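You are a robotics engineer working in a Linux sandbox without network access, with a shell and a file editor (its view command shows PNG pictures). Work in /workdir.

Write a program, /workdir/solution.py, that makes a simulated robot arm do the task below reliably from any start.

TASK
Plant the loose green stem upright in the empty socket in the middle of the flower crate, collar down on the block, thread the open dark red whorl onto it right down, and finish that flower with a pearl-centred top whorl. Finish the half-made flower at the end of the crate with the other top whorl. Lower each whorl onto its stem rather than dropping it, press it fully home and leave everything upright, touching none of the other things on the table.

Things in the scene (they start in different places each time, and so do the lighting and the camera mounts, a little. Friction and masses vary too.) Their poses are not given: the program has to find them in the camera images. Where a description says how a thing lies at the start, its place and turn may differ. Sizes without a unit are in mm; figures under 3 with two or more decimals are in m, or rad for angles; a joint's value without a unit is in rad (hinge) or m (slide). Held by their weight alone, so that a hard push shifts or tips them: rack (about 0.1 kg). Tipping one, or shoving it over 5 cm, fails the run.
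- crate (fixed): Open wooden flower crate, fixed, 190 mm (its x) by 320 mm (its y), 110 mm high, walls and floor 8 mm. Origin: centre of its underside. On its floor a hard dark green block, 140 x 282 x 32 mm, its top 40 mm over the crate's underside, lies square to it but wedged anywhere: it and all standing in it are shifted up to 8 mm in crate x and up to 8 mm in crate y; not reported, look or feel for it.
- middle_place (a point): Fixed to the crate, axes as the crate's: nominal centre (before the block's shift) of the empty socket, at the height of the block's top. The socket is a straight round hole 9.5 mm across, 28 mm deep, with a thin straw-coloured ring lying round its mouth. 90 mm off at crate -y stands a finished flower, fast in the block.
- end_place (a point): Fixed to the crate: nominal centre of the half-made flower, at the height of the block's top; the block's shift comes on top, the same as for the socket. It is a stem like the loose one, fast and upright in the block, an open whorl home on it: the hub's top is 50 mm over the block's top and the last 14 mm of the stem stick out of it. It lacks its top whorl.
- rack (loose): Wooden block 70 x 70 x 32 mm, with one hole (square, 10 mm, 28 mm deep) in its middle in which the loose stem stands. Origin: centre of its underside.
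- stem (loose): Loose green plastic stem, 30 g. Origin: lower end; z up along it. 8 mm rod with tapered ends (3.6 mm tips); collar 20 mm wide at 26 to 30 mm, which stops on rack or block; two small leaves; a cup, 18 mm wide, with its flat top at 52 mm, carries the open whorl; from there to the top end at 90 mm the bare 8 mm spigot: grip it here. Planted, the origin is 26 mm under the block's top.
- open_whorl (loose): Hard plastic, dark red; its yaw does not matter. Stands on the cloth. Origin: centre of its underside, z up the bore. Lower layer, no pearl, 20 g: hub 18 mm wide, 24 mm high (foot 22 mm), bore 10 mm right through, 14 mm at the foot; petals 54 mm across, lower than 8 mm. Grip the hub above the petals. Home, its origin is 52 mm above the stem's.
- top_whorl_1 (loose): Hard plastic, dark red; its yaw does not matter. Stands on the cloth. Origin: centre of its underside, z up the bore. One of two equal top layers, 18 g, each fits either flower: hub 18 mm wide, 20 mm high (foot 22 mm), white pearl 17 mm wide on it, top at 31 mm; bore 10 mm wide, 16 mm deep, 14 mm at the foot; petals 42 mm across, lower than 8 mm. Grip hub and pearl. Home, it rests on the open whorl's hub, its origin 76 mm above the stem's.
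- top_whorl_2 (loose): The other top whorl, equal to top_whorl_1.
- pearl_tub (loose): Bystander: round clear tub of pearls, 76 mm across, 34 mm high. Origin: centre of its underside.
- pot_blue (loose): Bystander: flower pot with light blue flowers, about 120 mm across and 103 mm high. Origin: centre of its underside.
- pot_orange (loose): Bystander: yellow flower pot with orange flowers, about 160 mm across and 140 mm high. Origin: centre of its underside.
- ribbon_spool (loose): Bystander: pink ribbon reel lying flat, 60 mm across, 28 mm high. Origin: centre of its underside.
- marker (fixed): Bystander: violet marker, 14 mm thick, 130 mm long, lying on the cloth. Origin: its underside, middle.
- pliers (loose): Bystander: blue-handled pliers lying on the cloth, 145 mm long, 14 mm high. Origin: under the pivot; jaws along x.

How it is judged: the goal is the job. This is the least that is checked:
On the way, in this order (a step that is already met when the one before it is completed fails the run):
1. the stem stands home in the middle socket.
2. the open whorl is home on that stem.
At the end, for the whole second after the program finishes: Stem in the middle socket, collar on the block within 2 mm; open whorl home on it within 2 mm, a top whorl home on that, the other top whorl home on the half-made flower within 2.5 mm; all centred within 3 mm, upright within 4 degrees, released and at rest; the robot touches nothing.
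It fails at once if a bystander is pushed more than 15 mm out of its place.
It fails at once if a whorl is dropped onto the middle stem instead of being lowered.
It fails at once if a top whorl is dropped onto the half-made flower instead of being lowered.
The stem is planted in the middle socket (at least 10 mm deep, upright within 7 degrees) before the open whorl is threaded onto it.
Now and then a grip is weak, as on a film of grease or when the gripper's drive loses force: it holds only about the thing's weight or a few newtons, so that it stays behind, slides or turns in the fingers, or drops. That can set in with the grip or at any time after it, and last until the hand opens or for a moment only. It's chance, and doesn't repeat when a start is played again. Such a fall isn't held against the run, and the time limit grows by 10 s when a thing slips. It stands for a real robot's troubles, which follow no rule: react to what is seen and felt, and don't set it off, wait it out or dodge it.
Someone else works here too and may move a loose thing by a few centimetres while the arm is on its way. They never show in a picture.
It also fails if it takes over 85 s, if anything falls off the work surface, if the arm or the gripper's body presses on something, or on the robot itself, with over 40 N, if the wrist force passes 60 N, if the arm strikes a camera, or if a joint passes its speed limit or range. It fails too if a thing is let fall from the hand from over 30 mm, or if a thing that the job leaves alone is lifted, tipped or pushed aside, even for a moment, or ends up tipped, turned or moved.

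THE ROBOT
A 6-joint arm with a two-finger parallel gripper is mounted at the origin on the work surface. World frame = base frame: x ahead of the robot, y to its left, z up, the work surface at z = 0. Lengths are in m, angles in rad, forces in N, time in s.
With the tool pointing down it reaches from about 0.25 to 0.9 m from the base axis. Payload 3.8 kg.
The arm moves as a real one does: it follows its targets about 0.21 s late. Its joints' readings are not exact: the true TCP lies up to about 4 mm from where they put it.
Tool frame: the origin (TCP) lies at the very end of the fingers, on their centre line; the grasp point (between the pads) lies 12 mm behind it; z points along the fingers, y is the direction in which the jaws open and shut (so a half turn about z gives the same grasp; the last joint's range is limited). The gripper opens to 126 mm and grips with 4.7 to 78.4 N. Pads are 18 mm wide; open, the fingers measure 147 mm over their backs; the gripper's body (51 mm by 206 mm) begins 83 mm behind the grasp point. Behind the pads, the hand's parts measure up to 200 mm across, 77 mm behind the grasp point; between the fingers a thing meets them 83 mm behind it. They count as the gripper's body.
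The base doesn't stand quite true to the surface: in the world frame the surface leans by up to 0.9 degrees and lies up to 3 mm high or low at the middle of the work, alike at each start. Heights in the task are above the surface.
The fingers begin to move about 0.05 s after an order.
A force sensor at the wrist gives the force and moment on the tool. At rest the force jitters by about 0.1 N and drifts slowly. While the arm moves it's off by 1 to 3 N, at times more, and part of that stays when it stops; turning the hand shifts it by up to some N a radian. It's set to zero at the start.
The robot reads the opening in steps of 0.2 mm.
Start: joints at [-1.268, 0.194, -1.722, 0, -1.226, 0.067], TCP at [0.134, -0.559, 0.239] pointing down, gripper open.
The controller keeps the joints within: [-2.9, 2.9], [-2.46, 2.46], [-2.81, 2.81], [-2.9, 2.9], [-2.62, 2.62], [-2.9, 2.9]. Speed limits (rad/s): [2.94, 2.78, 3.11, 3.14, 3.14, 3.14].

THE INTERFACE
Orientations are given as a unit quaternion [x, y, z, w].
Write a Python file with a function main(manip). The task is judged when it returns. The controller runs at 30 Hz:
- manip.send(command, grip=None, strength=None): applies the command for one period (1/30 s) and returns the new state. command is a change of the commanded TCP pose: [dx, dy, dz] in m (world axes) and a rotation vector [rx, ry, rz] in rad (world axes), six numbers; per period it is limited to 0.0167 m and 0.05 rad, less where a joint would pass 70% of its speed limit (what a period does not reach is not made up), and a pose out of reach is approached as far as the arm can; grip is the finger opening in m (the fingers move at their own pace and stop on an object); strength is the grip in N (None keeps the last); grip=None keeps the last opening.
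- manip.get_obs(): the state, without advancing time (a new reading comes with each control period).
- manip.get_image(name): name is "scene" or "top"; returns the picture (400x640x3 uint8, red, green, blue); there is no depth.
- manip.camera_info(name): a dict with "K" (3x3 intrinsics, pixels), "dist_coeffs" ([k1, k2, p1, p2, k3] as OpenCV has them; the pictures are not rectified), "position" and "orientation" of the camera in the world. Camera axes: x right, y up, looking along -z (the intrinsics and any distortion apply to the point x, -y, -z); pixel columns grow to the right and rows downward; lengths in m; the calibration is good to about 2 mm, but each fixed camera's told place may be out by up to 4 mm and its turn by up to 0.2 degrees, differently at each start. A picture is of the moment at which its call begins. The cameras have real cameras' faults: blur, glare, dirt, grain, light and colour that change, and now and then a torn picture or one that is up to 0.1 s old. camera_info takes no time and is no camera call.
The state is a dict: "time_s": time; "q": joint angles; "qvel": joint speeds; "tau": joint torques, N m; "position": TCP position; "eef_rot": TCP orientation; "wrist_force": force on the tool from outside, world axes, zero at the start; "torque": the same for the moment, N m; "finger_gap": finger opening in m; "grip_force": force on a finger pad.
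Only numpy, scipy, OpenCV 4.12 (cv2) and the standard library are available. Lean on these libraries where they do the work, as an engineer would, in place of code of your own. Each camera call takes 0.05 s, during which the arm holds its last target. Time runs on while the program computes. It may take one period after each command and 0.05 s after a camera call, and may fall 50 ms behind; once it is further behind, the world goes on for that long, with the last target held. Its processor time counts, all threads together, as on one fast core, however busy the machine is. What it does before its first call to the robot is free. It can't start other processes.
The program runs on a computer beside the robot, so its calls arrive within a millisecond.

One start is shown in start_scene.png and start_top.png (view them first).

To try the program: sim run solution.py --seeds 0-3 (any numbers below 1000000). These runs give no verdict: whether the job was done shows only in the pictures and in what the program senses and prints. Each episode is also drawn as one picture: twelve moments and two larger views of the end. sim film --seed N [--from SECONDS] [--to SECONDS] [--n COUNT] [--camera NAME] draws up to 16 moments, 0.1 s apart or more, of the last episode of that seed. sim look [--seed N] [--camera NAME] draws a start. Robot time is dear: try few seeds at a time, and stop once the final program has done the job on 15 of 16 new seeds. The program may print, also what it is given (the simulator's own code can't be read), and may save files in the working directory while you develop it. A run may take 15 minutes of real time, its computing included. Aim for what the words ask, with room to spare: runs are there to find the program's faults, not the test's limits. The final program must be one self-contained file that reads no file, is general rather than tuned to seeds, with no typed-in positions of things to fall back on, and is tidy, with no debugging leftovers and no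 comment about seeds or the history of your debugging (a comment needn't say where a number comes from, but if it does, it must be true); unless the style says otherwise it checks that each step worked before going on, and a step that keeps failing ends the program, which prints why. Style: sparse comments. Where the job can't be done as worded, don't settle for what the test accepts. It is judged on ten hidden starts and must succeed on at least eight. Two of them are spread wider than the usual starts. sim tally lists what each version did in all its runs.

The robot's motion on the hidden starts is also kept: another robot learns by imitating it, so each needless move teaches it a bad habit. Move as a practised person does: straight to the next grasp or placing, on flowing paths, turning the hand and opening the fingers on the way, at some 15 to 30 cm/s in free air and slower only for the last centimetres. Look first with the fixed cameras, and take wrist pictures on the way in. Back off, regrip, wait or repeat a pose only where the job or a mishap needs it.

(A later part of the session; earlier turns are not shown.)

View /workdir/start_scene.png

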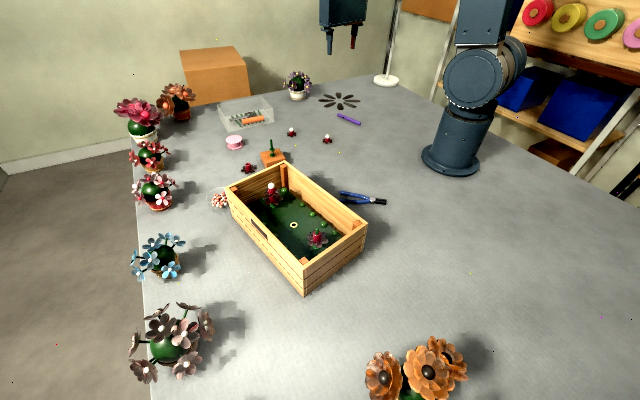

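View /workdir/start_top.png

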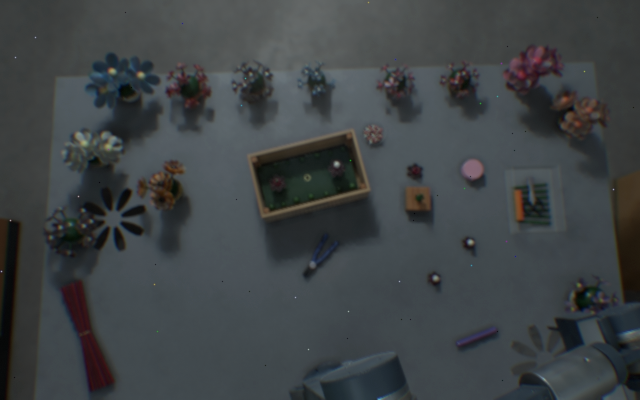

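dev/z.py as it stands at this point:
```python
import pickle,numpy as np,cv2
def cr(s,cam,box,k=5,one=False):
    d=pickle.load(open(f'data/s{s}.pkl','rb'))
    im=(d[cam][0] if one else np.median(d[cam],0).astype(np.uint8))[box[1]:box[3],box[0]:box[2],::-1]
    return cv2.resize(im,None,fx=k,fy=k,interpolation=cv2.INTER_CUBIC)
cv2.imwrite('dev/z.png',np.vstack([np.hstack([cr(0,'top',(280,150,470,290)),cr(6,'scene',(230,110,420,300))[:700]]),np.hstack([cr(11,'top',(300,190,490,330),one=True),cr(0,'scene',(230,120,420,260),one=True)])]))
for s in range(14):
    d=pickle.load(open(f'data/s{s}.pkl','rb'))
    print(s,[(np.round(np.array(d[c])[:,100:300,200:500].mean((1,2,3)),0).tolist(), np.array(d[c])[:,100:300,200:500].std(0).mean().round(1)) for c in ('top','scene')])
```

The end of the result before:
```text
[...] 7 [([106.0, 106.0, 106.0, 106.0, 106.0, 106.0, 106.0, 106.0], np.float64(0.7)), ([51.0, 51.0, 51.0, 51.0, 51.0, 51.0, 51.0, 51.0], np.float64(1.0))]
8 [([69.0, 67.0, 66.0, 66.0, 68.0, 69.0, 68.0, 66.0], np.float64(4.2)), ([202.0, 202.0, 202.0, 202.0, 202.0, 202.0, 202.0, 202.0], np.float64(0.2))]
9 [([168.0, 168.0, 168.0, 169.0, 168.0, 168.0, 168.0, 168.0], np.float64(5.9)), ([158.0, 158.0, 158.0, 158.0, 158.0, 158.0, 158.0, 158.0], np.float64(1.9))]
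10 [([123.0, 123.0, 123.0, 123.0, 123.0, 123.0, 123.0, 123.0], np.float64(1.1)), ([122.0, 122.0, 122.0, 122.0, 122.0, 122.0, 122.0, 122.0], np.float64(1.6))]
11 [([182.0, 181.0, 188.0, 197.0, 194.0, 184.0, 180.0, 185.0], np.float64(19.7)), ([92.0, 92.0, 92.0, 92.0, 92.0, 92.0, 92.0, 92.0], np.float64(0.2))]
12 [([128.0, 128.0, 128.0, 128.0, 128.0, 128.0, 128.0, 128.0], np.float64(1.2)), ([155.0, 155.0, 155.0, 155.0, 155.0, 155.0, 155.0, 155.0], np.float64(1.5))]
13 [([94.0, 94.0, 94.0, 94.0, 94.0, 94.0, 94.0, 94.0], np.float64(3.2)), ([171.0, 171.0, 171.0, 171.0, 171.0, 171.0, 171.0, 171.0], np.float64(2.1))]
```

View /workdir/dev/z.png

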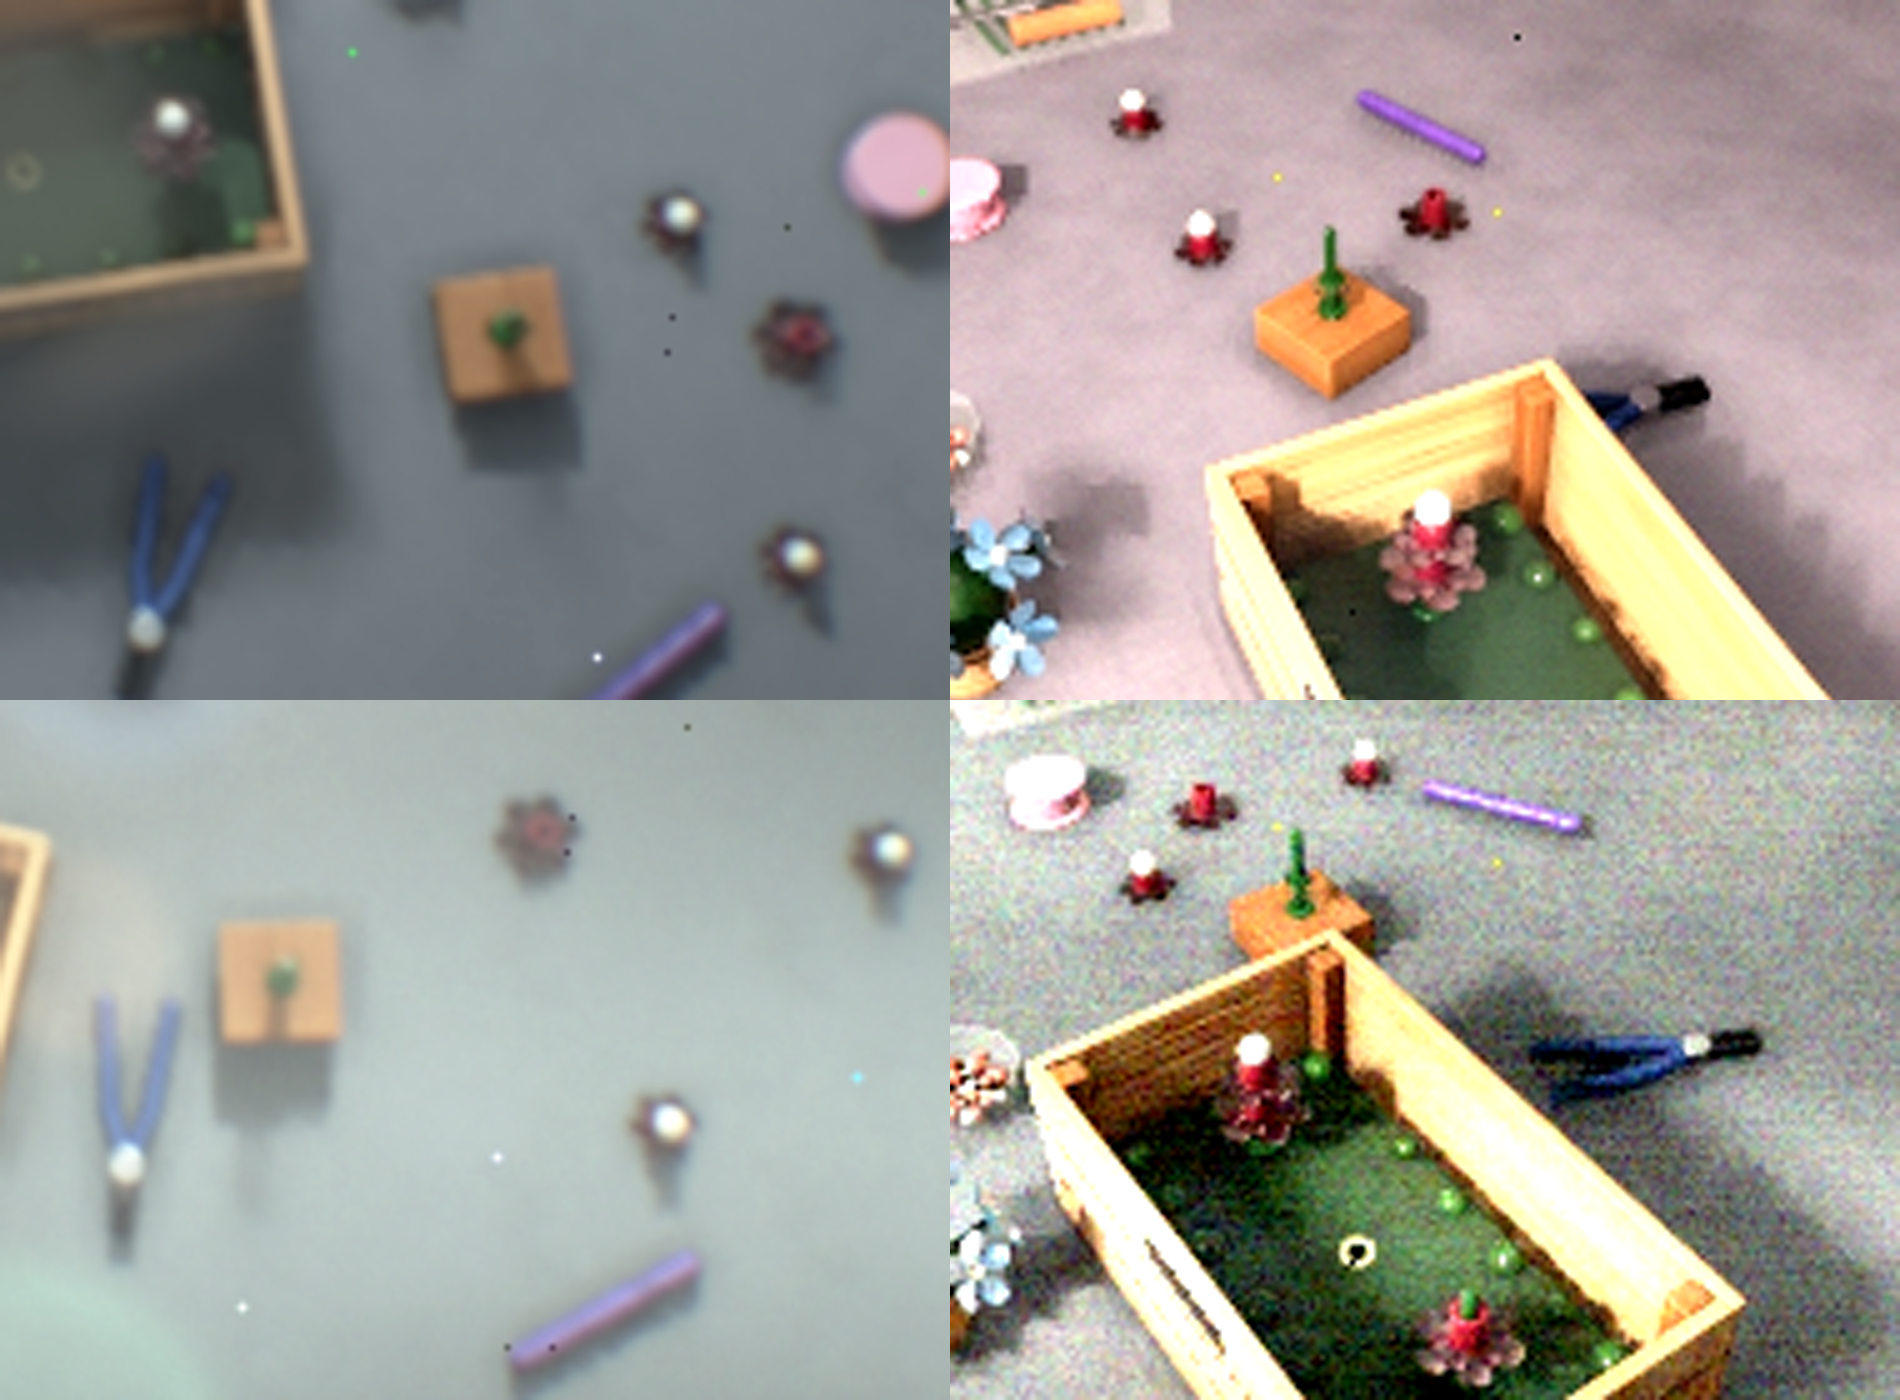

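```bash
cd /workdir; cat > dev/vis.py <<'E'
import cv2
import numpy as np
from scipy.optimize import least_squares
from scipy.spatial.transform import Rotation

cv2.setNumThreads(1)
MM = 1e-3
SURFACE = np.array([0.0, 0.0, 0.0])
UP = np.array([0, 0, 1.0])


def on_surface(xy, height=0.0):
    return np.array([xy[0], xy[1], SURFACE @ (xy[0], xy[1], 1.0)]) + height * UP


def heading(angle):
    return np.array([np.cos(angle), np.sin(angle), 0.0])


class Camera:
    def __init__(self, info, blur):
        self.K, self.dist = np.array(info["K"], float), np.array(info["dist_coeffs"], float)
        self.told = (np.array(info["position"], float),
                     Rotation.from_quat(info["orientation"]).as_matrix() * (1, -1, -1))
        self.blur = blur
        self.correct(np.zeros(6))

    def correct(self, error):
        self.position = self.told[0] + error[:3]
        self.R = cv2.Rodrigues(error[3:])[0] @ self.told[1]

    def project(self, points):
        p = (np.asarray(points) - self.position) @ self.R
        uv = p[..., :2] / p[..., 2:]
        r2 = (uv ** 2).sum(-1, keepdims=True)
        uv = uv * (1 + r2 * (self.dist[0] + r2 * (self.dist[1] + r2 * self.dist[4])))
        return uv * self.K.diagonal()[:2] + self.K[:2, 2]

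    def locate(self, pixel, height):
        """The point seen at a pixel, given its height over the surface."""
        u, v = cv2.undistortPoints(np.array([[pixel]], float), self.K, self.dist).ravel()
        ray = self.R @ (u, v, 1.0)
        normal = UP / UP[2]
        return self.position + ray * (SURFACE[2] + height - normal @ self.position) / (normal @ ray)


CIRCLE = np.array([heading(a) for a in np.linspace(0, 2 * np.pi, 20, endpoint=False)])


def lathe(*profile):
    """Points of a convex solid of revolution, from (radius, height) pairs in mm."""
    return np.vstack([CIRCLE * r + (0, 0, z) for r, z in profile]) * MM


def slab(sx, sy, heights, yaw):
    ex, ey = heading(yaw) * sx / 2, heading(yaw + np.pi / 2) * sy / 2
    return np.array([i * ex + j * ey + (0, 0, z) for i in (-1, 1) for j in (-1, 1) for z in heights]) * MM


def ball(radius, z):
    return lathe(*[(radius * np.cos(a), z + radius * np.sin(a)) for a in np.linspace(-1.4, 1.4, 9)])


# A model lists (solid, colour relative to the cloth), back to front.
PETAL, FRINGE, HUB, PEARL = (.45, .3, .33), (.72, .65, .66), (.9, .3, .38), (1.7, 1.6, 1.5)
GREEN, WOOD = (.25, .6, .25), (1.35, .85, .55)
OPEN_WHORL = [(lathe((27, 5)), FRINGE), (lathe((20, 2), (20, 5)), PETAL), (lathe((9, 6), (9, 24)), HUB)]
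TOP_WHORL = [(lathe((21, 5)), FRINGE), (lathe((15, 2), (15, 5)), PETAL), (lathe((9, 6), (9, 20)), HUB),
             (ball(8.5, 22.5), PEARL)]
RING = [(lathe((8.5, 0)), (3, 3, 2)), (lathe((4.75, 0)), (.5, .5, .5))]
STEM = [(lathe((1.8, 0), (4, 6), (4, 84), (1.8, 90)), GREEN), (lathe((10, 26), (10, 30)), GREEN),
        (lathe((4, 45), (9, 52)), GREEN)]
STEM_UPPER = [(lathe((4, 30), (4, 84), (1.8, 90)), GREEN)] + STEM[1:]


def rack_model(yaw):
    return [(slab(70, 70, (0, 32), yaw), (.8, .55, .4)), (slab(70, 70, (32,), yaw), WOOD)] + [
        (solid + (0, 0, 6 * MM), colour) for solid, colour in STEM_UPPER]


def render(cam, model, origin, margin=3):
    """Blurred coverage of each visible part of a model, and the pixel of the patch's corner."""
    outlines = [cam.project(solid + origin) for solid, _ in model]
    corner = np.floor(np.vstack(outlines).min(0)).astype(int) - margin
    w, h = np.ceil(np.vstack(outlines).max(0)).astype(int) + margin + 1 - corner
    colours = list(dict.fromkeys(colour for _, colour in model))
    labels = np.zeros((h * 6, w * 6), np.uint8)
    for outline, (_, colour) in zip(outlines, model):
        hull = cv2.convexHull(np.round(((outline - corner + .5) * 6 - .5) * 16).astype(np.int32))
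        cv2.fillConvexPoly(labels, hull, colours.index(colour) + 1, shift=4)
    masks = [cv2.resize(np.float32(labels == i + 1), (w, h), interpolation=cv2.INTER_AREA)
             for i in range(len(colours))]
    return np.dstack([cv2.GaussianBlur(m, (0, 0), cam.blur) for m in masks]), np.float32(colours), corner


def window(image, corner, shape, reach):
    h, w = shape[0] + 2 * reach, shape[1] + 2 * reach
    return cv2.getRectSubPix(image, (w, h), (corner[0] - reach + (w - 1) / 2, corner[1] - reach + (h - 1) / 2))


def peak(score):
    """Sub-pixel offset of a score map's peak from its centre, and the peak's height."""
    _, best, _, (u, v) = cv2.minMaxLoc(score)
    at = np.array([u, v], float)
    for axis, (line, i) in enumerate(((score[v], u), (score[:, u], v))):
        if 0 < i < len(line) - 1:
            at[axis] += .5 * (line[i + 1] - line[i - 1]) / max(2 * line[i] - line[i - 1] - line[i + 1], 1e-9)
    return at - (np.array(score.shape[::-1]) - 1) / 2, best


def height_of(point):
    return (point[2] - on_surface(point)[2]) * UP[2]


def opponent(rgb, luma):
    mix = np.float32([[luma / 3] * 3, [1, -1, 0], [.25, .25, -.5]])
    return cv2.transform(np.ascontiguousarray(rgb, np.float32), mix)


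def match(cam, image, model, origin, reach, luma=.6):
    """Slide a model level over a picture; returns its best place and the correlation there."""
    masks, colours, corner = render(cam, model, origin)
    template = opponent(masks @ (colours - 1), luma)
    area = opponent(window(image, corner, masks.shape, reach), luma)
    shift, score = peak(cv2.matchTemplate(area, template, cv2.TM_CCOEFF_NORMED))
    return cam.locate(cam.project(origin) + shift, height_of(origin)), score


def refine(cam, image, model, origin, luma=.6):
    """As match, over a pixel or two, but with each part's colour fitted to the picture."""
    for _ in range(2):
        masks, _, corner = render(cam, model, origin)
        flat = masks.reshape(-1, masks.shape[2])
        basis = np.linalg.qr(flat - flat.mean(0))[0].T.reshape(-1, *masks.shape[:2])
        area = cv2.split(opponent(window(image, corner, masks.shape, 1), luma))
        shift, _ = peak(sum(cv2.matchTemplate(c, np.ascontiguousarray(b), cv2.TM_CCORR) ** 2
                            for b in basis for c in area))
        origin = cam.locate(cam.project(origin) + shift, height_of(origin))
    return origin


class Plan:
    """A picture redrawn as a map of the plane at some height; rows are x, columns y."""
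    def __init__(self, cam, image, height, step):
        x, y = np.meshgrid(np.arange(.15, .85, step), np.arange(-.65, .55, step), indexing="ij")
        self.points = np.dstack([x, y, SURFACE[0] * x + SURFACE[1] * y + SURFACE[2] + height])
        self.image = cv2.remap(image, np.float32(cam.project(self.points)), None, cv2.INTER_LINEAR,
                               borderMode=cv2.BORDER_REPLICATE)
        self.step = step

    def grid(self, radius):
        n = int(radius / self.step)
        return np.mgrid[-n:n + 1, -n:n + 1] * self.step

    def peaks(self, score, count, apart):
        score, found = score.copy(), []
        for _ in range(count):
            _, best, _, at = cv2.minMaxLoc(score)
            found.append((self.points[at[1], at[0]], best))
            cv2.circle(score, at, int(apart / self.step), -1e3, -1)
        return found


def box_distance(x, y, yaw, sx, sy):
    c, s = np.cos(yaw), np.sin(yaw)
    return np.maximum(abs(c * x + s * y) - sx / 2, abs(c * y - s * x) - sy / 2)


def develop(frames, smooth):
    """Combine frames and express them relative to the cloth's colour."""
    image = np.mean(frames, 0, dtype=np.float32)
    if smooth:
        median = cv2.medianBlur(image, 3)
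        image = np.where(abs(image - median) > 20, median, image)
    return image / np.median(image[100:340:4, 160:560:4].reshape(-1, 3), 0)


def woodiness(image):
    r, g, b = cv2.split(image)
    return np.clip(np.minimum(r - b, 3 * (g - b)), 0, .5)


def find_crate(cam, image):
    plan = Plan(cam, woodiness(image), .110, .005)
    x, y = plan.grid(.21)
    found = []
    for yaw in np.radians(np.arange(-90, 90, 3)):
        d = box_distance(x, y, yaw, .182, .312)
        kernel = np.exp(-(d / .007) ** 2) - .5 * np.exp(-((abs(d) - .025) / .007) ** 2)
        found.append((*plan.peaks(cv2.filter2D(plan.image, -1, np.float32(kernel)), 1, 0)[0], yaw))
    centre, _, yaw = max(found, key=lambda f: f[1])
    t = np.linspace(-.85, .85, 30)
    rim = np.vstack([np.c_[t * 0 + s, t] for s in (-1, 1)] + [np.c_[t, t * 0 + s] for s in (-1, 1)]) * (.091, .156)
    bright = cv2.GaussianBlur(image[..., :2].mean(2) * woodiness(image), (0, 0), .7)

    def dimness(p):
        xy = p[:2] + rim @ np.array([heading(p[2] * 10)[:2], heading(p[2] * 10 + np.pi / 2)[:2]])
        uv = cam.project(np.c_[xy, xy @ SURFACE[:2] + SURFACE[2] + .110])
        return -map_coordinates(bright, uv.T[::-1], order=1).mean()
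    p = np.array([*centre[:2], yaw / 10])
    p = minimize(dimness, p, method="Nelder-Mead",
                 options=dict(initial_simplex=p + .003 * np.eye(4, 3), xatol=1e-4)).x
    return on_surface(p), p[2] * 10


def find_rack(cam, image, free):
    plan = Plan(cam, woodiness(image), .032, .004)
    d = np.hypot(*plan.grid(.07))
    top, around = (d > .015) & (d < .033), (d > .055) & (d < .07)
    score = cv2.filter2D(plan.image, -1, np.float32(top / top.sum() - around / around.sum()))
    score[~free(plan.points)] = -1
    found = []
    for point, _ in plan.peaks(score, 3, .05):
        found += [(*match(cam, image, rack_model(yaw), on_surface(point), 4), yaw) for yaw in np.radians(np.arange(0, 90, 15))]
    origin, _, yaw = max(found, key=lambda f: f[1])
    origin, score, yaw = max([(*match(cam, image, rack_model(a), origin, 2), a) for a in yaw + np.radians([-6, -3, 0, 3, 6])], key=lambda f: f[1])
    return refine(cam, image, rack_model(yaw), origin), score, yaw


def find_whorls(cam, image, free):
    r, g, b = cv2.split(image)
    plan = Plan(cam, np.clip((r - g) / (g + .2), -.1, .3) - .3 * np.clip(g, 0, 1), .006, .004)
    d = np.hypot(*plan.grid(.045))
    inner, around = d < .02, (d > .032) & (d < .045)
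    score = cv2.filter2D(plan.image, -1, np.float32(inner / inner.sum() - around / around.sum()))
    score[~free(plan.points)] = -1
    found = []
    for point, s in plan.peaks(score, 24, .03):
        fits = [(*match(cam, image, m, on_surface(point), 4), k) for k, m in (("open", OPEN_WHORL), ("top", TOP_WHORL))]
        found.append(max(fits, key=lambda f: f[1])+(s,))
    return sorted(found, key=lambda f: -f[1])
from scipy.optimize import minimize
from scipy.ndimage import map_coordinates
E
cat > dev/t1.py <<'E'
import pickle,time,sys
from vis import *
np.set_printoptions(precision=1,suppress=True,linewidth=200)
for s in range(14):
    d=pickle.load(open(f'data/s{s}.pkl','rb'))
    top,sc=Camera(d['info']['top'],1.3),Camera(d['info']['scene'],.6)
    t0=time.time()
    T,S=develop(d['top'][:3],True),develop(d['scene'][:3],False)
    t1=time.time()
    c,yaw=find_crate(top,T);t2=time.time()
    free=lambda p:(box_distance(p[...,0]-c[0],p[...,1]-c[1],yaw,.19,.32)>.02)&(np.hypot(p[...,0],p[...,1])>.25)
    r,rs,ry=find_rack(top,T,free);t3=time.time()
    W=find_whorls(top,T,free);t4=time.time()
    print(s,'crate',c*1e3,round(np.degrees(yaw),1),'rack',r*1e3,round(rs,2),np.diff([t0,t1,t2,t3,t4])*1e3)
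    print('    ',[(w[2],(w[0][:2]*1e3).round().tolist(),round(w[1],2),round(w[3],2)) for w in W[:6]])
    o=[]
    for cam,I in((top,T),(sc,S)):
        p,q=match(cam,I,RING,on_surface(c,.04),9,luma=2);o.append(refine(cam,I,RING,p,luma=2));print('    ring',(o[-1]-c)*1e3,round(q,2),end='')
    print('  diff',(o[1]-o[0])*1e3)
    p,q=match(sc,S,STEM_UPPER,r+(0,0,.006),6,luma=.3);print('    stem',(p-r)*1e3,round(q,2),(refine(sc,S,STEM_UPPER,p,.3)-r)*1e3,end='')
    for w in W[:3]:
        m=OPEN_WHORL if w[2]=='open' else TOP_WHORL
        a=refine(top,T,m,w[0]);p,q=match(sc,S,m,a,5);print(' |',w[2],(p-a)[:2]*1e3,round(q,2),(refine(sc,S,m,p)-a)[:2]*1e3,end='')
    print()
E
PYTHONPATH=dev python3 dev/t1.py
```

```text
Traceback (most recent call last):
  File "/workdir/dev/t1.py", line 2, in <module>
    from vis import *
  File "/workdir/dev/vis.py", line 1, in <module>
    import cv2
ModuleNotFoundError: No module named 'cv2'
```

```bash
cd /workdir; echo $PYTHONPATH; python3 dev/t1.py
```

```text
0 crate [634.5 115.9   0. ] 8.3 rack [ 532.8 -177.1    0. ] 0.88 [ 18.1 140.   41.4  45.6]
     [('open', [531.0, -356.0], 0.93, 0.4), ('top', [605.0, -286.0], 0.77, 0.18), ('top', [401.0, -348.0], 0.71, 0.2), ('open', [328.0, 39.0], 0.51, 0.11), ('open', [518.0, -582.0], 0.38, 0.23), ('open', [300.0, -221.0], 0.38, 0.17)]
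    ring [-5.1 -8.6 40. ] 0.87    ring [-11.6 -11.7  40. ] 0.83  diff [-6.5 -3.   0. ]
    stem [-7.6 -5.6  6. ] 0.53 [-7.6 -5.6  6. ] | open [-6.3 -3.2] 0.94 [-6.2 -3.1] | top [-7.9 -3.1] 0.89 [-8.  -2.6] | top [-11.   -6.3] 0.89 [-10.9  -6.3]
1 crate [519.7  55.2   0. ] 12.9 rack [ 445.4 -318.4    0. ] 0.82 [ 10.9 130.2  35.2  40.4]
     [('open', [491.0, -212.0], 0.94, 0.41), ('top', [567.0, -219.0], 0.76, 0.19), ('top', [560.0, -349.0], 0.75, 0.2), ('open', [804.0, 54.0], 0.51, 0.18), ('top', [701.0, 459.0], 0.45, 0.23), ('open', [644.0, 401.0], 0.43, 0.28)]
    ring [-3.4 -0.2 40. ] 0.88    ring [ 2.4 -5.1 40. ] 0.86  diff [ 5.8 -4.9  0. ]
    stem [ 7.5 -4.   6. ] 0.39 [ 7.7 -3.1  6. ] | open [27.2 17.3] 0.25 [29.6 14.9] | top [-5.2 19.4] 0.28 [-15.4  12.6] | top [ 6.2 -3.5] 0.76 [6.5 4.5]
2 crate [492.4  46.    0. ] -11.7 rack [ 409.3 -255.4    0. ] 0.83 [  6.9 128.1  36.6  42.3]
     [('open', [521.0, -264.0], 0.92, 0.45), ('top', [363.0, -417.0], 0.7, 0.22), ('top', [530.0, -427.0], 0.69, 0.24), ('open', [176.0, -593.0], 0.47, 0.13), ('open', [829.0, -5.0], 0.43, 0.13), ('open', [262.0, -276.0], 0.4, 0.16)]
    ring [ 1.5  2.9 40. ] 0.81    ring [-4.3  7.  40. ] 0.86  diff [-5.8  4.1  0. ]
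    stem [-4.4  7.4  6. ] 0.41 [-3.9  7.9  6. ] | open [-1.7 10.4] 0.86 [-2.2 11.7] | top [-5.   7.9] 0.87 [-5.8  8.6] | top [-5.3 10.5] 0.89 [-5.2 11.2]
3 crate [616.4 175.1   0. ] 2.5 rack [ 579.1 -146.8    0. ] 0.88 [  6.6 134.9  40.   41.4]
     [('open', [531.0, -482.0], 0.92, 0.45), ('top', [664.0, -156.0], 0.78, 0.19), ('top', [525.0, -377.0], 0.76, 0.23), ('open', [697.0, 424.0], 0.55, 0.33), ('open', [690.0, 415.0], 0.51, 0.14), ('open', [269.0, -288.0], 0.45, 0.18)]
    ring [-8.2 -2.1 40. ] 0.85    ring [-7.1  3.  40. ] 0.85  diff [1.1 5.1 0. ]
    stem [0.7 4.3 6. ] 0.49 [1.2 5.3 6. ] | open [2.2 4.9] 0.93 [2.2 5.9] | top [0.9 6.5] 0.84 [0.6 7.5] | top [0.6 4.4] 0.83 [0.4 6. ]
4 crate [621.1   0.3   0. ] -4.6 rack [ 559.2 -309.9    0. ] 0.87 [ 11.3 136.2  40.4  41.5]
     [('open', [449.0, -397.0], 0.91, 0.44), ('top', [418.0, -231.0], 0.77, 0.21), ('top', [648.0, -265.0], 0.76, 0.22), ('open', [627.0, 532.0], 0.61, 0.15), ('open', [629.0, 537.0], 0.54, 0.22), ('open', [718.0, 465.0], 0.52, 0.26)]
    ring [ 5.9 -2.2 40. ] 0.81    ring [ 8.8  0.7 40. ] 0.88  diff [2.9 2.9 0. ]
    stem [4.5 0.3 6. ] 0.45 [4.7 1.3 6. ] | open [ 5.2 -1.8] 0.93 [ 5.4 -1.1] | top [ 0.4 -3. ] 0.76 [ 1.3 -2.6] | top [  7.8 -16.6] 0.39 [ 5.8 -1.9]
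5 crate [635.1 147.9   0. ] -6.3 rack [ 506.3 -167.3    0. ] 0.83 [  9.6 136.   37.8  43.1]
     [('open', [426.0, -464.0], 0.91, 0.4), ('top', [397.0, -258.0], 0.76, 0.18), ('top', [658.0, -284.0], 0.75, 0.19), ('open', [368.0, -13.0], 0.51, 0.11), ('open', [835.0, -16.0], 0.47, 0.15), ('open', [831.0, -16.0], 0.46, 0.12)]
    ring [-7.8 -1.4 40. ] 0.93    ring [-5.3 -0.2 40. ] 0.92  diff [2.5 1.2 0. ]
    stem [ 4.4 -4.2  6. ] 0.47 [ 4.5 -3.5  6. ] | open [ 5.1 -4.4] 0.85 [ 4.8 -3.1] | top [ 1.7 -7.1] 0.78 [ 1.9 -5.2] | top [ 5.7 -1.4] 0.74 [4.1 3.8]
6 crate [587.2 211.9   0. ] -3.4 rack [ 524.9 -118.7    0. ] 0.85 [  8.5 132.7  39.3  43.6]
     [('open', [399.0, -208.0], 0.9, 0.47), ('top', [559.0, -252.0], 0.76, 0.2), ('top', [543.0, -424.0], 0.73, 0.22), ('open', [796.0, -0.0], 0.5, 0.2), ('open', [337.0, -280.0], 0.49, 0.21), ('open', [354.0, 24.0], 0.48, 0.13)]
    ring [ 6.7  1.2 40. ] 0.86    ring [11.5  4.1 40. ] 0.85  diff [4.8 2.9 0. ]
    stem [3.1 2.5 6. ] 0.53 [3.3 3.2 6. ] | open [5.  3.4] 0.96 [4.9 3.3] | top [3.8 3.8] 0.87 [3.2 2.9] | top [1.7 1.4] 0.87 [1.5 1. ]
7 crate [624.4  78.5   0. ] -7.9 rack [ 566.2 -273.1    0. ] 0.87 [  8.4 140.9  39.9  44.3]
     [('open', [527.0, -168.0], 0.95, 0.43), ('top', [375.0, -208.0], 0.79, 0.21), ('top', [428.0, -468.0], 0.73, 0.23), ('open', [631.0, 393.0], 0.57, 0.34), ('open', [622.0, 383.0], 0.5, 0.15), ('open', [312.0, -293.0], 0.45, 0.18)]
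    ring [-3.4  5.8 40. ] 0.88    ring [-3.7  8.8 40. ] 0.94  diff [-0.3  3.   0. ]
    stem [-0.9  2.9  6. ] 0.32 [-0.9  3.4  6. ] | open [-12.5   5.4] 0.21 [-11.4  -7.3] | top [-4.6 -1.4] 0.77 [-4.6 -2.3] | top [-5.7 -1. ] 0.82 [-6.2 -2.3]
8 crate [566.6  64.9   0. ] 8.1 rack [ 466.6 -292.8    0. ] 0.87 [  7.5 131.9  39.   43.2]
     [('open', [473.0, -497.0], 0.93, 0.47), ('top', [626.0, -245.0], 0.79, 0.26), ('top', [354.0, -391.0], 0.74, 0.27), ('open', [606.0, 520.0], 0.65, 0.32), ('open', [704.0, 460.0], 0.57, 0.3), ('open', [621.0, 432.0], 0.47, 0.19)]
    ring [ 5. -1. 40.] 0.87    ring [ 7.4  1.3 40. ] 0.83  diff [2.4 2.3 0. ]
    stem [0.7 0.3 6. ] 0.55 [1.3 1.9 6. ] | open [ 2.4 -0.1] 0.94 [2.5 0.8] | top [3.6 3.3] 0.75 [2.6 4.2] | top [-0.6 -2.5] 0.88 [-0.4 -1.7]
9 crate [667.8 131.    0. ] 7.8 rack [ 534.3 -177.2    0. ] 0.86 [  9.  135.9  39.1  42.9]
     [('open', [518.0, -383.0], 0.91, 0.42), ('top', [665.0, -182.0], 0.78, 0.2), ('top', [322.0, -390.0], 0.74, 0.21), ('open', [638.0, -414.0], 0.49, 0.17), ('open', [661.0, 505.0], 0.47, 0.27), ('open', [749.0, -193.0], 0.47, 0.23)]
    ring [ 2.7  6.8 40. ] 0.91    ring [-4.6 10.  40. ] 0.83  diff [-7.3  3.2  0. ]
    stem [-5.1  2.   6. ] 0.45 [-4.7  2.7  6. ] | open [-4.1  6.7] 0.88 [-4.3  7.2] | top [-3.9  3. ] 0.7 [-4.3  4.7] | top [-7.4  0.5] 0.82 [-7.4  2.5]
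10 crate [619.  102.5   0. ] -10.3 rack [ 513.  -174.8    0. ] 0.88 [ 10.1 134.   38.1  42.4]
     [('open', [449.0, -410.0], 0.93, 0.42), ('top', [406.0, -257.0], 0.79, 0.2), ('top', [547.0, -316.0], 0.77, 0.21), ('open', [662.0, 438.0], 0.48, 0.27), ('open', [792.0, -27.0], 0.46, 0.15), ('open', [660.0, 423.0], 0.44, 0.11)]
    ring [-2.2 -5.4 40. ] 0.88    ring [-0.7 -2.2 40. ] 0.88  diff [1.4 3.2 0. ]
    stem [1.1 2.1 6. ] 0.48 [1.4 3.  6. ] | open [4.4 2.6] 0.94 [4.1 2.4] | top [0.7 1.1] 0.92 [0.8 1.3] | top [2.6 2.4] 0.86 [2.8 2.8]
11 crate [460.2 231.7   0. ] -13.4 rack [438.8 -82.9   0. ] 0.89 [  7.8 133.9  40.8  45.2]
     [('open', [528.0, -244.0], 0.92, 0.28), ('top', [354.0, -314.0], 0.76, 0.15), ('top', [517.0, -454.0], 0.73, 0.15), ('open', [682.0, 436.0], 0.53, 0.25), ('open', [675.0, 427.0], 0.5, 0.11), ('open', [218.0, -233.0], 0.49, 0.14)]
    ring [-5.3  8.  40. ] 0.84    ring [-0.3  6.7 40. ] 0.91  diff [ 5.  -1.3  0. ]
    stem [ 5.1 -3.1  6. ] 0.43 [ 5.2 -2.1  6. ] | open [7.7 1.8] 0.86 [7.2 2.4] | top [ 2.9 -4.6] 0.79 [ 2.2 -5.5] | top [ 4.7 -1.1] 0.83 [ 4.4 -0.8]
12 crate [660.6 167.2   0. ] -9.1 rack [ 627.5 -163.9    0. ] 0.8 [  8.3 127.6  35.6  39.7]
     [('open', [520.0, -178.0], 0.94, 0.44), ('top', [509.0, -272.0], 0.72, 0.22), ('top', [553.0, -381.0], 0.69, 0.19), ('open', [442.0, 12.0], 0.57, 0.13), ('open', [605.0, -417.0], 0.49, 0.17), ('open', [830.0, -24.0], 0.43, 0.13)]
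    ring [-3.3 -2.9 40. ] 0.95    ring [-3.2 -1.8 40. ] 0.93  diff [0.1 1.1 0. ]
    stem [1.5 0.3 6. ] 0.48 [1.3 0.4 6. ] | open [2.6 1.2] 0.89 [2.5 2.2] | top [ 1.1 -2.3] 0.78 [0.7 1. ] | top [-0.6 -1.6] 0.78 [-0.1  3.2]
13 crate [490.6 264.    0. ] -6.8 rack [428.5 -56.    0. ] 0.84 [  8.6 130.9  36.5  42.1]
     [('open', [517.0, -493.0], 0.91, 0.39), ('top', [417.0, -334.0], 0.74, 0.2), ('top', [552.0, -292.0], 0.73, 0.19), ('open', [756.0, -19.0], 0.53, 0.17), ('open', [255.0, -275.0], 0.44, 0.13), ('open', [657.0, 484.0], 0.44, 0.11)]
    ring [-5.8  8.4 40. ] 0.96    ring [-11.9   7.3  40. ] 0.93  diff [-6.1 -1.   0. ]
    stem [-6.1 -3.4  6. ] 0.48 [-5.4 -2.6  6. ] | open [-4.8 -0.1] 0.87 [-5.   0.5] | top [-7.8 -4.6] 0.85 [-7.7 -1.9] | top [-5.3 -3.2] 0.79 [-5.5  0.7]
```

```bash
cd /workdir; cat > dev/probe.py <<'E'
import numpy as np, time, pickle
from scipy.spatial.transform import Rotation as R
def main(m):
    o=m.get_obs(); st={'p':o['position'].copy(),'r':R.from_quat(o['eef_rot'])}; log=[]
    def step(p,r=None,grip=None):
        r=st['r'] if r is None else r
        o=m.send(np.r_[p-st['p'],(r*st['r'].inv()).as_rotvec()],grip); st['p']=p.copy(); st['r']=r
        log.append(np.r_[o['time_s'],p,o['position'],o['wrist_force'],o['torque'],o['finger_gap'],o['grip_force'],o['q']]); return o
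    def go(p,yaw,v=.2,grip=None):
        p0,r0=st['p'].copy(),st['r']; r1=R.from_euler('z',yaw)*R.from_euler('y',np.pi)
        dr=(r1*r0.inv()).as_rotvec(); n=int(30*max(np.linalg.norm(p-p0)/v,np.linalg.norm(dr)/.8,.4))
        for i in range(1,n+1):
            s=.5-.5*np.cos(np.pi*i/n); step(p0+(p-p0)*s,R.from_rotvec(dr*s)*r0,grip)
    for x,y,yaw in((.3,-.45,0),(.70,-.28,1.2),(.38,-.11,0),(.31,.3,0)):
        go(np.array([x,y,.2]),yaw,grip=0.); go(np.array([x,y,.014]),yaw)
        for i in range(12): o=step(st['p'])
        f0=o['wrist_force'].copy()
        while o['wrist_force'][2]-f0[2]<2 and st['p'][2]>-.02: o=step(st['p']-(0,0,.0002))
        print('touch',o['position'],st['p'],o['wrist_force']-f0)
        for i in range(15): o=step(st['p'])
        print(' settled',o['position'],o['wrist_force']-f0)
        go(np.array([x,y,.2]),yaw)
    np.save('data/probe_%d.npy'%int(time.time()*1000),log)
E
sim run dev/probe.py --seeds 0-1; ls pics data/*.npy
cat > dev/t2.py <<'E'
import pickle
from vis import *
np.set_printoptions(precision=2,suppress=True,linewidth=200)
D=[];cols={}
def colours(cam,I,m,p):
    M,c,k=render(cam,m,p);A=np.c_[M.reshape(-1,M.shape[2]),np.ones(M[...,0].size)]
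    x=np.linalg.lstsq(A,window(I,k,M.shape,0).reshape(-1,3),rcond=None)[0]; return (x[:-1]+x[-1])/x[-1]
for s in range(14):
    d=pickle.load(open(f'data/s{s}.pkl','rb'))
    top,sc=Camera(d['info']['top'],1.3),Camera(d['info']['scene'],.6)
    T,S=develop(d['top'][:3],True),develop(d['scene'][:3],False)
    c,yaw=find_crate(top,T)
    free=lambda p:(box_distance(p[...,0]-c[0],p[...,1]-c[1],yaw,.19,.32)>.02)&(np.hypot(p[...,0],p[...,1])>.25)
    r,rs,ry=find_rack(top,T,free);W=find_whorls(top,T,free);ob=[]
    o=[]
    for cam,I in((top,T),(sc,S)):
        p,q=match(cam,I,RING,on_surface(c,.04),9,luma=2);o.append(refine(cam,I,RING,p,luma=2))
    ob.append((0,.04,top.project(o[0]),sc.project(o[1]),o[0]))
    ring=o[1]
    FIN=[(lathe((25,5)),PETAL),(lathe((9,6),(9,24)),HUB),(lathe((19,29)),PETAL),(lathe((9,30),(9,44)),HUB),(ball(8.5,46.5),PEARL)]
    HALF=[(lathe((25,5)),PETAL),(lathe((9,6),(9,24)),HUB),(lathe((4,24),(4,32),(1.8,38)),GREEN)]
    for sg,m in((-1,FIN),(1,HALF)):
        m=[(a,tuple(1+np.array(b)-(.15,.25,.15))) for a,b in m]
        oo=[]
        for cam,I,rg in((top,T,o[0]),(sc,S,o[1])):
            p,q=match(cam,I,m,rg+heading(yaw+np.pi/2)*.09*sg+(0,0,.026),4);p=refine(cam,I,m,p);oo.append(p)
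            print(s,sg,np.array([(p-rg)@heading(yaw),(p-rg)@heading(yaw+np.pi/2)])*1e3,round(q,2),end=' | ')
        ob.append((3+(sg>0),.066,top.project(oo[0]),sc.project(oo[1]),oo[0]))
    print()
    for w in W[:3]:
        m=OPEN_WHORL if w[2]=='open' else TOP_WHORL
        a=refine(top,T,m,w[0]);p,q=match(sc,S,m,a,5)
        cols.setdefault(('top',w[2]),[]).append(colours(top,T,m,a))
        if q>.77:
            b=refine(sc,S,m,p);ob.append((1+(w[2]=='top'),0,top.project(a),sc.project(b),a));cols.setdefault(('sc',w[2]),[]).append(colours(sc,S,m,b))
    D.append((top,sc,ob))
for k,v in cols.items():print(k,np.median(v,0).round(2).tolist())
import vis
def res(x,show=False):
    vis.SURFACE[:]=x[:3];out=[];rr=[]
    for i,(top,sc,ob) in enumerate(D):
        e=x[3+12*i:15+12*i];top.correct(e[:6]);sc.correct(e[6:]);out.append(e/np.tile([.002]*3+[.0015]*3,2))
        for k,h,a,b,p in ob:
            dd=(top.locate(a,h)-sc.locate(b,h))[:2];out.append(dd/.001);rr.append((k,*dd*1e3))
    if show:
        rr=np.array(rr)
        for k in range(5):print(k,rr[rr[:,0]==k,1:].mean(0),rr[rr[:,0]==k,1:].std(0))
    return np.concatenate(out)
x=least_squares(res,np.zeros(3+12*14),x_scale=1e-3,loss='soft_l1').x
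print(x[:3]*1e3);res(x,True)
E
python3 dev/t2.py
```

```text
seed 0: stopped at 25.63 s: the force at the wrist passed 60 N (25.63 s)
  peaks (forces smoothed over 0.04 s; joint_speed as a share of its limit): {'wrist_N': 93.79, 'joint_speed': 0.48}
  printed:
    touch [ 0.30064148 -0.45087602  0.00307586] [ 0.3    -0.45    0.0006] [ 0.58199857 -0.48444472  5.83784361]
     settled [ 0.30064494 -0.45099787  0.00281669] [ 1.35290685  3.49371501 18.74520339]
    touch [ 0.70038907 -0.28034347 -0.00341002] [ 0.7    -0.28   -0.0058] [-1.21782096  0.69463797  4.27334769]
     settled [ 0.70044909 -0.28040979 -0.00354443] [-3.36949487  1.65086916 11.31576943]
    touch [ 0.37808391 -0.12074601  0.00120913] [ 0.38  -0.11  -0.001] [0.03395869 0.16621618 2.29031167]
     settled [ 0.3781361  -0.12076539  0.00069452] [-2.76671558  1.45342973 23.42573565]
seed 1: stopped at 25.63 s: the force at the wrist passed 60 N (25.63 s)
  peaks (forces smoothed over 0.04 s; joint_speed as a share of its limit): {'wrist_N': 92.37, 'joint_speed': 0.48}
  printed:
    touch [ 0.30065531 -0.45090436  0.00307812] [ 0.3    -0.45    0.0006] [ 0.26074688 -0.28456364  6.15076763]
     settled [ 0.30062843 -0.4509761   0.00279238] [ 0.97760453  3.66787748 18.89102746]
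    touch [ 0.70038841 -0.28038495 -0.00336666] [ 0.7    -0.28   -0.0058] [-0.51741682  0.51099364  3.60788887]
     settled [ 0.70043273 -0.28036884 -0.00358719] [-2.69488978  1.65484422 10.85865762]
    touch [ 0.37806947 -0.12075677  0.00121544] [ 0.38  -0.11  -0.001] [ 0.13120527 -0.45176404  2.16107984]
     settled [ 0.37814609 -0.12077906  0.00070668] [-2.80200612  1.09152276 22.88444159]
seed 0 drawn, picture: /workdir/pics/film_16_0.png
seed 1 drawn, picture: /workdir/pics/film_16_1.png
2 run
pics:
film_16_0.png
film_16_1.png
look_1.png
look_2.png
look_3.png
0 -1 [  3.83 -90.38] 0.86 | 0 -1 [  3.54 -89.53] 0.53 | 0 1 [ 0.67 91.69] 0.81 | 0 1 [ 2.48 91.07] 0.82 | 
1 -1 [  1.03 -92.26] 0.92 | 1 -1 [  1.08 -90.81] 0.46 | 1 1 [-0.57 89.44] 0.88 | 1 1 [ 2.3  90.22] 0.7 | 
2 -1 [  2.1  -89.68] 0.91 | 2 -1 [  3.88 -89.1 ] 0.44 | 2 1 [-1.15 89.48] 0.9 | 2 1 [ 3.55 90.89] 0.54 | 
3 -1 [  3.04 -89.83] 0.91 | 3 -1 [  2.3  -89.43] 0.61 | 3 1 [ 0.59 90.8 ] 0.89 | 3 1 [ 2.45 90.63] 0.81 | 
4 -1 [  2.83 -89.2 ] 0.91 | 4 -1 [  4.04 -90.1 ] 0.46 | 4 1 [-0.31 90.05] 0.91 | 4 1 [ 1.73 90.24] 0.53 | 
5 -1 [  2.01 -90.04] 0.92 | 5 -1 [  2.46 -91.07] 0.5 | 5 1 [-0.61 89.34] 0.89 | 5 1 [ 1.03 90.56] 0.74 | 
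6 -1 [  2.32 -89.67] 0.86 | 6 -1 [  1.69 -89.12] 0.59 | 6 1 [-0.31 89.94] 0.88 | 6 1 [ 1.66 91.12] 0.84 | 
7 -1 [  2.58 -89.25] 0.9 | 7 -1 [  2.62 -90.84] 0.41 | 7 1 [-0.36 89.9 ] 0.88 | 7 1 [ 2.15 89.13] 0.5 | 
8 -1 [  2.5  -89.93] 0.93 | 8 -1 [  4.65 -87.53] 0.48 | 8 1 [-0.88 90.35] 0.92 | 8 1 [ 2.88 91.25] 0.81 | 
9 -1 [  1.67 -90.48] 0.9 | 9 -1 [  2.04 -89.9 ] 0.5 | 9 1 [-0.82 89.88] 0.87 | 9 1 [ 1.53 89.71] 0.75 | 
10 -1 [  2.65 -89.93] 0.91 | 10 -1 [  3.07 -89.6 ] 0.42 | 10 1 [-0.33 89.45] 0.89 | 10 1 [ 1.4  91.39] 0.8 | 
11 -1 [  3.51 -89.35] 0.91 | 11 -1 [  2.79 -91.09] 0.5 | 11 1 [ 0.84 89.8 ] 0.89 | 11 1 [ 3.47 90.48] 0.76 | 
12 -1 [  1.67 -90.62] 0.89 | 12 -1 [  1.14 -89.13] 0.57 | 12 1 [-0.4  89.58] 0.92 | 12 1 [ 1.35 91.4 ] 0.78 | 
13 -1 [  1.46 -90.23] 0.9 | 13 -1 [  1.77 -90.74] 0.65 | 13 1 [-0.06 89.42] 0.89 | 13 1 [ 2.69 90.78] 0.81 | 
('top', 'open') [[0.64, 0.6, 0.61], [0.57, 0.4, 0.4], [0.86, 0.38, 0.45]]
('sc', 'open') [[0.56, 0.53, 0.5], [0.33, 0.16, 0.15], [0.69, 0.06, 0.15]]
('top', 'top') [[0.62, 0.56, 0.59], [0.72, 0.41, 0.34], [-0.28, -0.26, 0.46], [2.08, 2.09, 1.79]]
('sc', 'top') [[0.44, 0.4, 0.38], [0.31, 0.12, 0.09], [0.57, -0.09, -0.03], [1.35, 1.44, 1.43]]
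[ 36.35 -17.91  -1.39]
0 [0.55 0.2 ] [0.52 0.61]
1 [-1.5 -0.9] [0.69 1.67]
2 [1.07 0.6 ] [0.93 1.54]
3 [ 0.36 -0.01] [0.45 0.91]
4 [-1.87 -0.33] [0.62 0.51]
ls: cannot access 'data/*.npy': No such file or directory
```

View /workdir/pics/film_16_0.png

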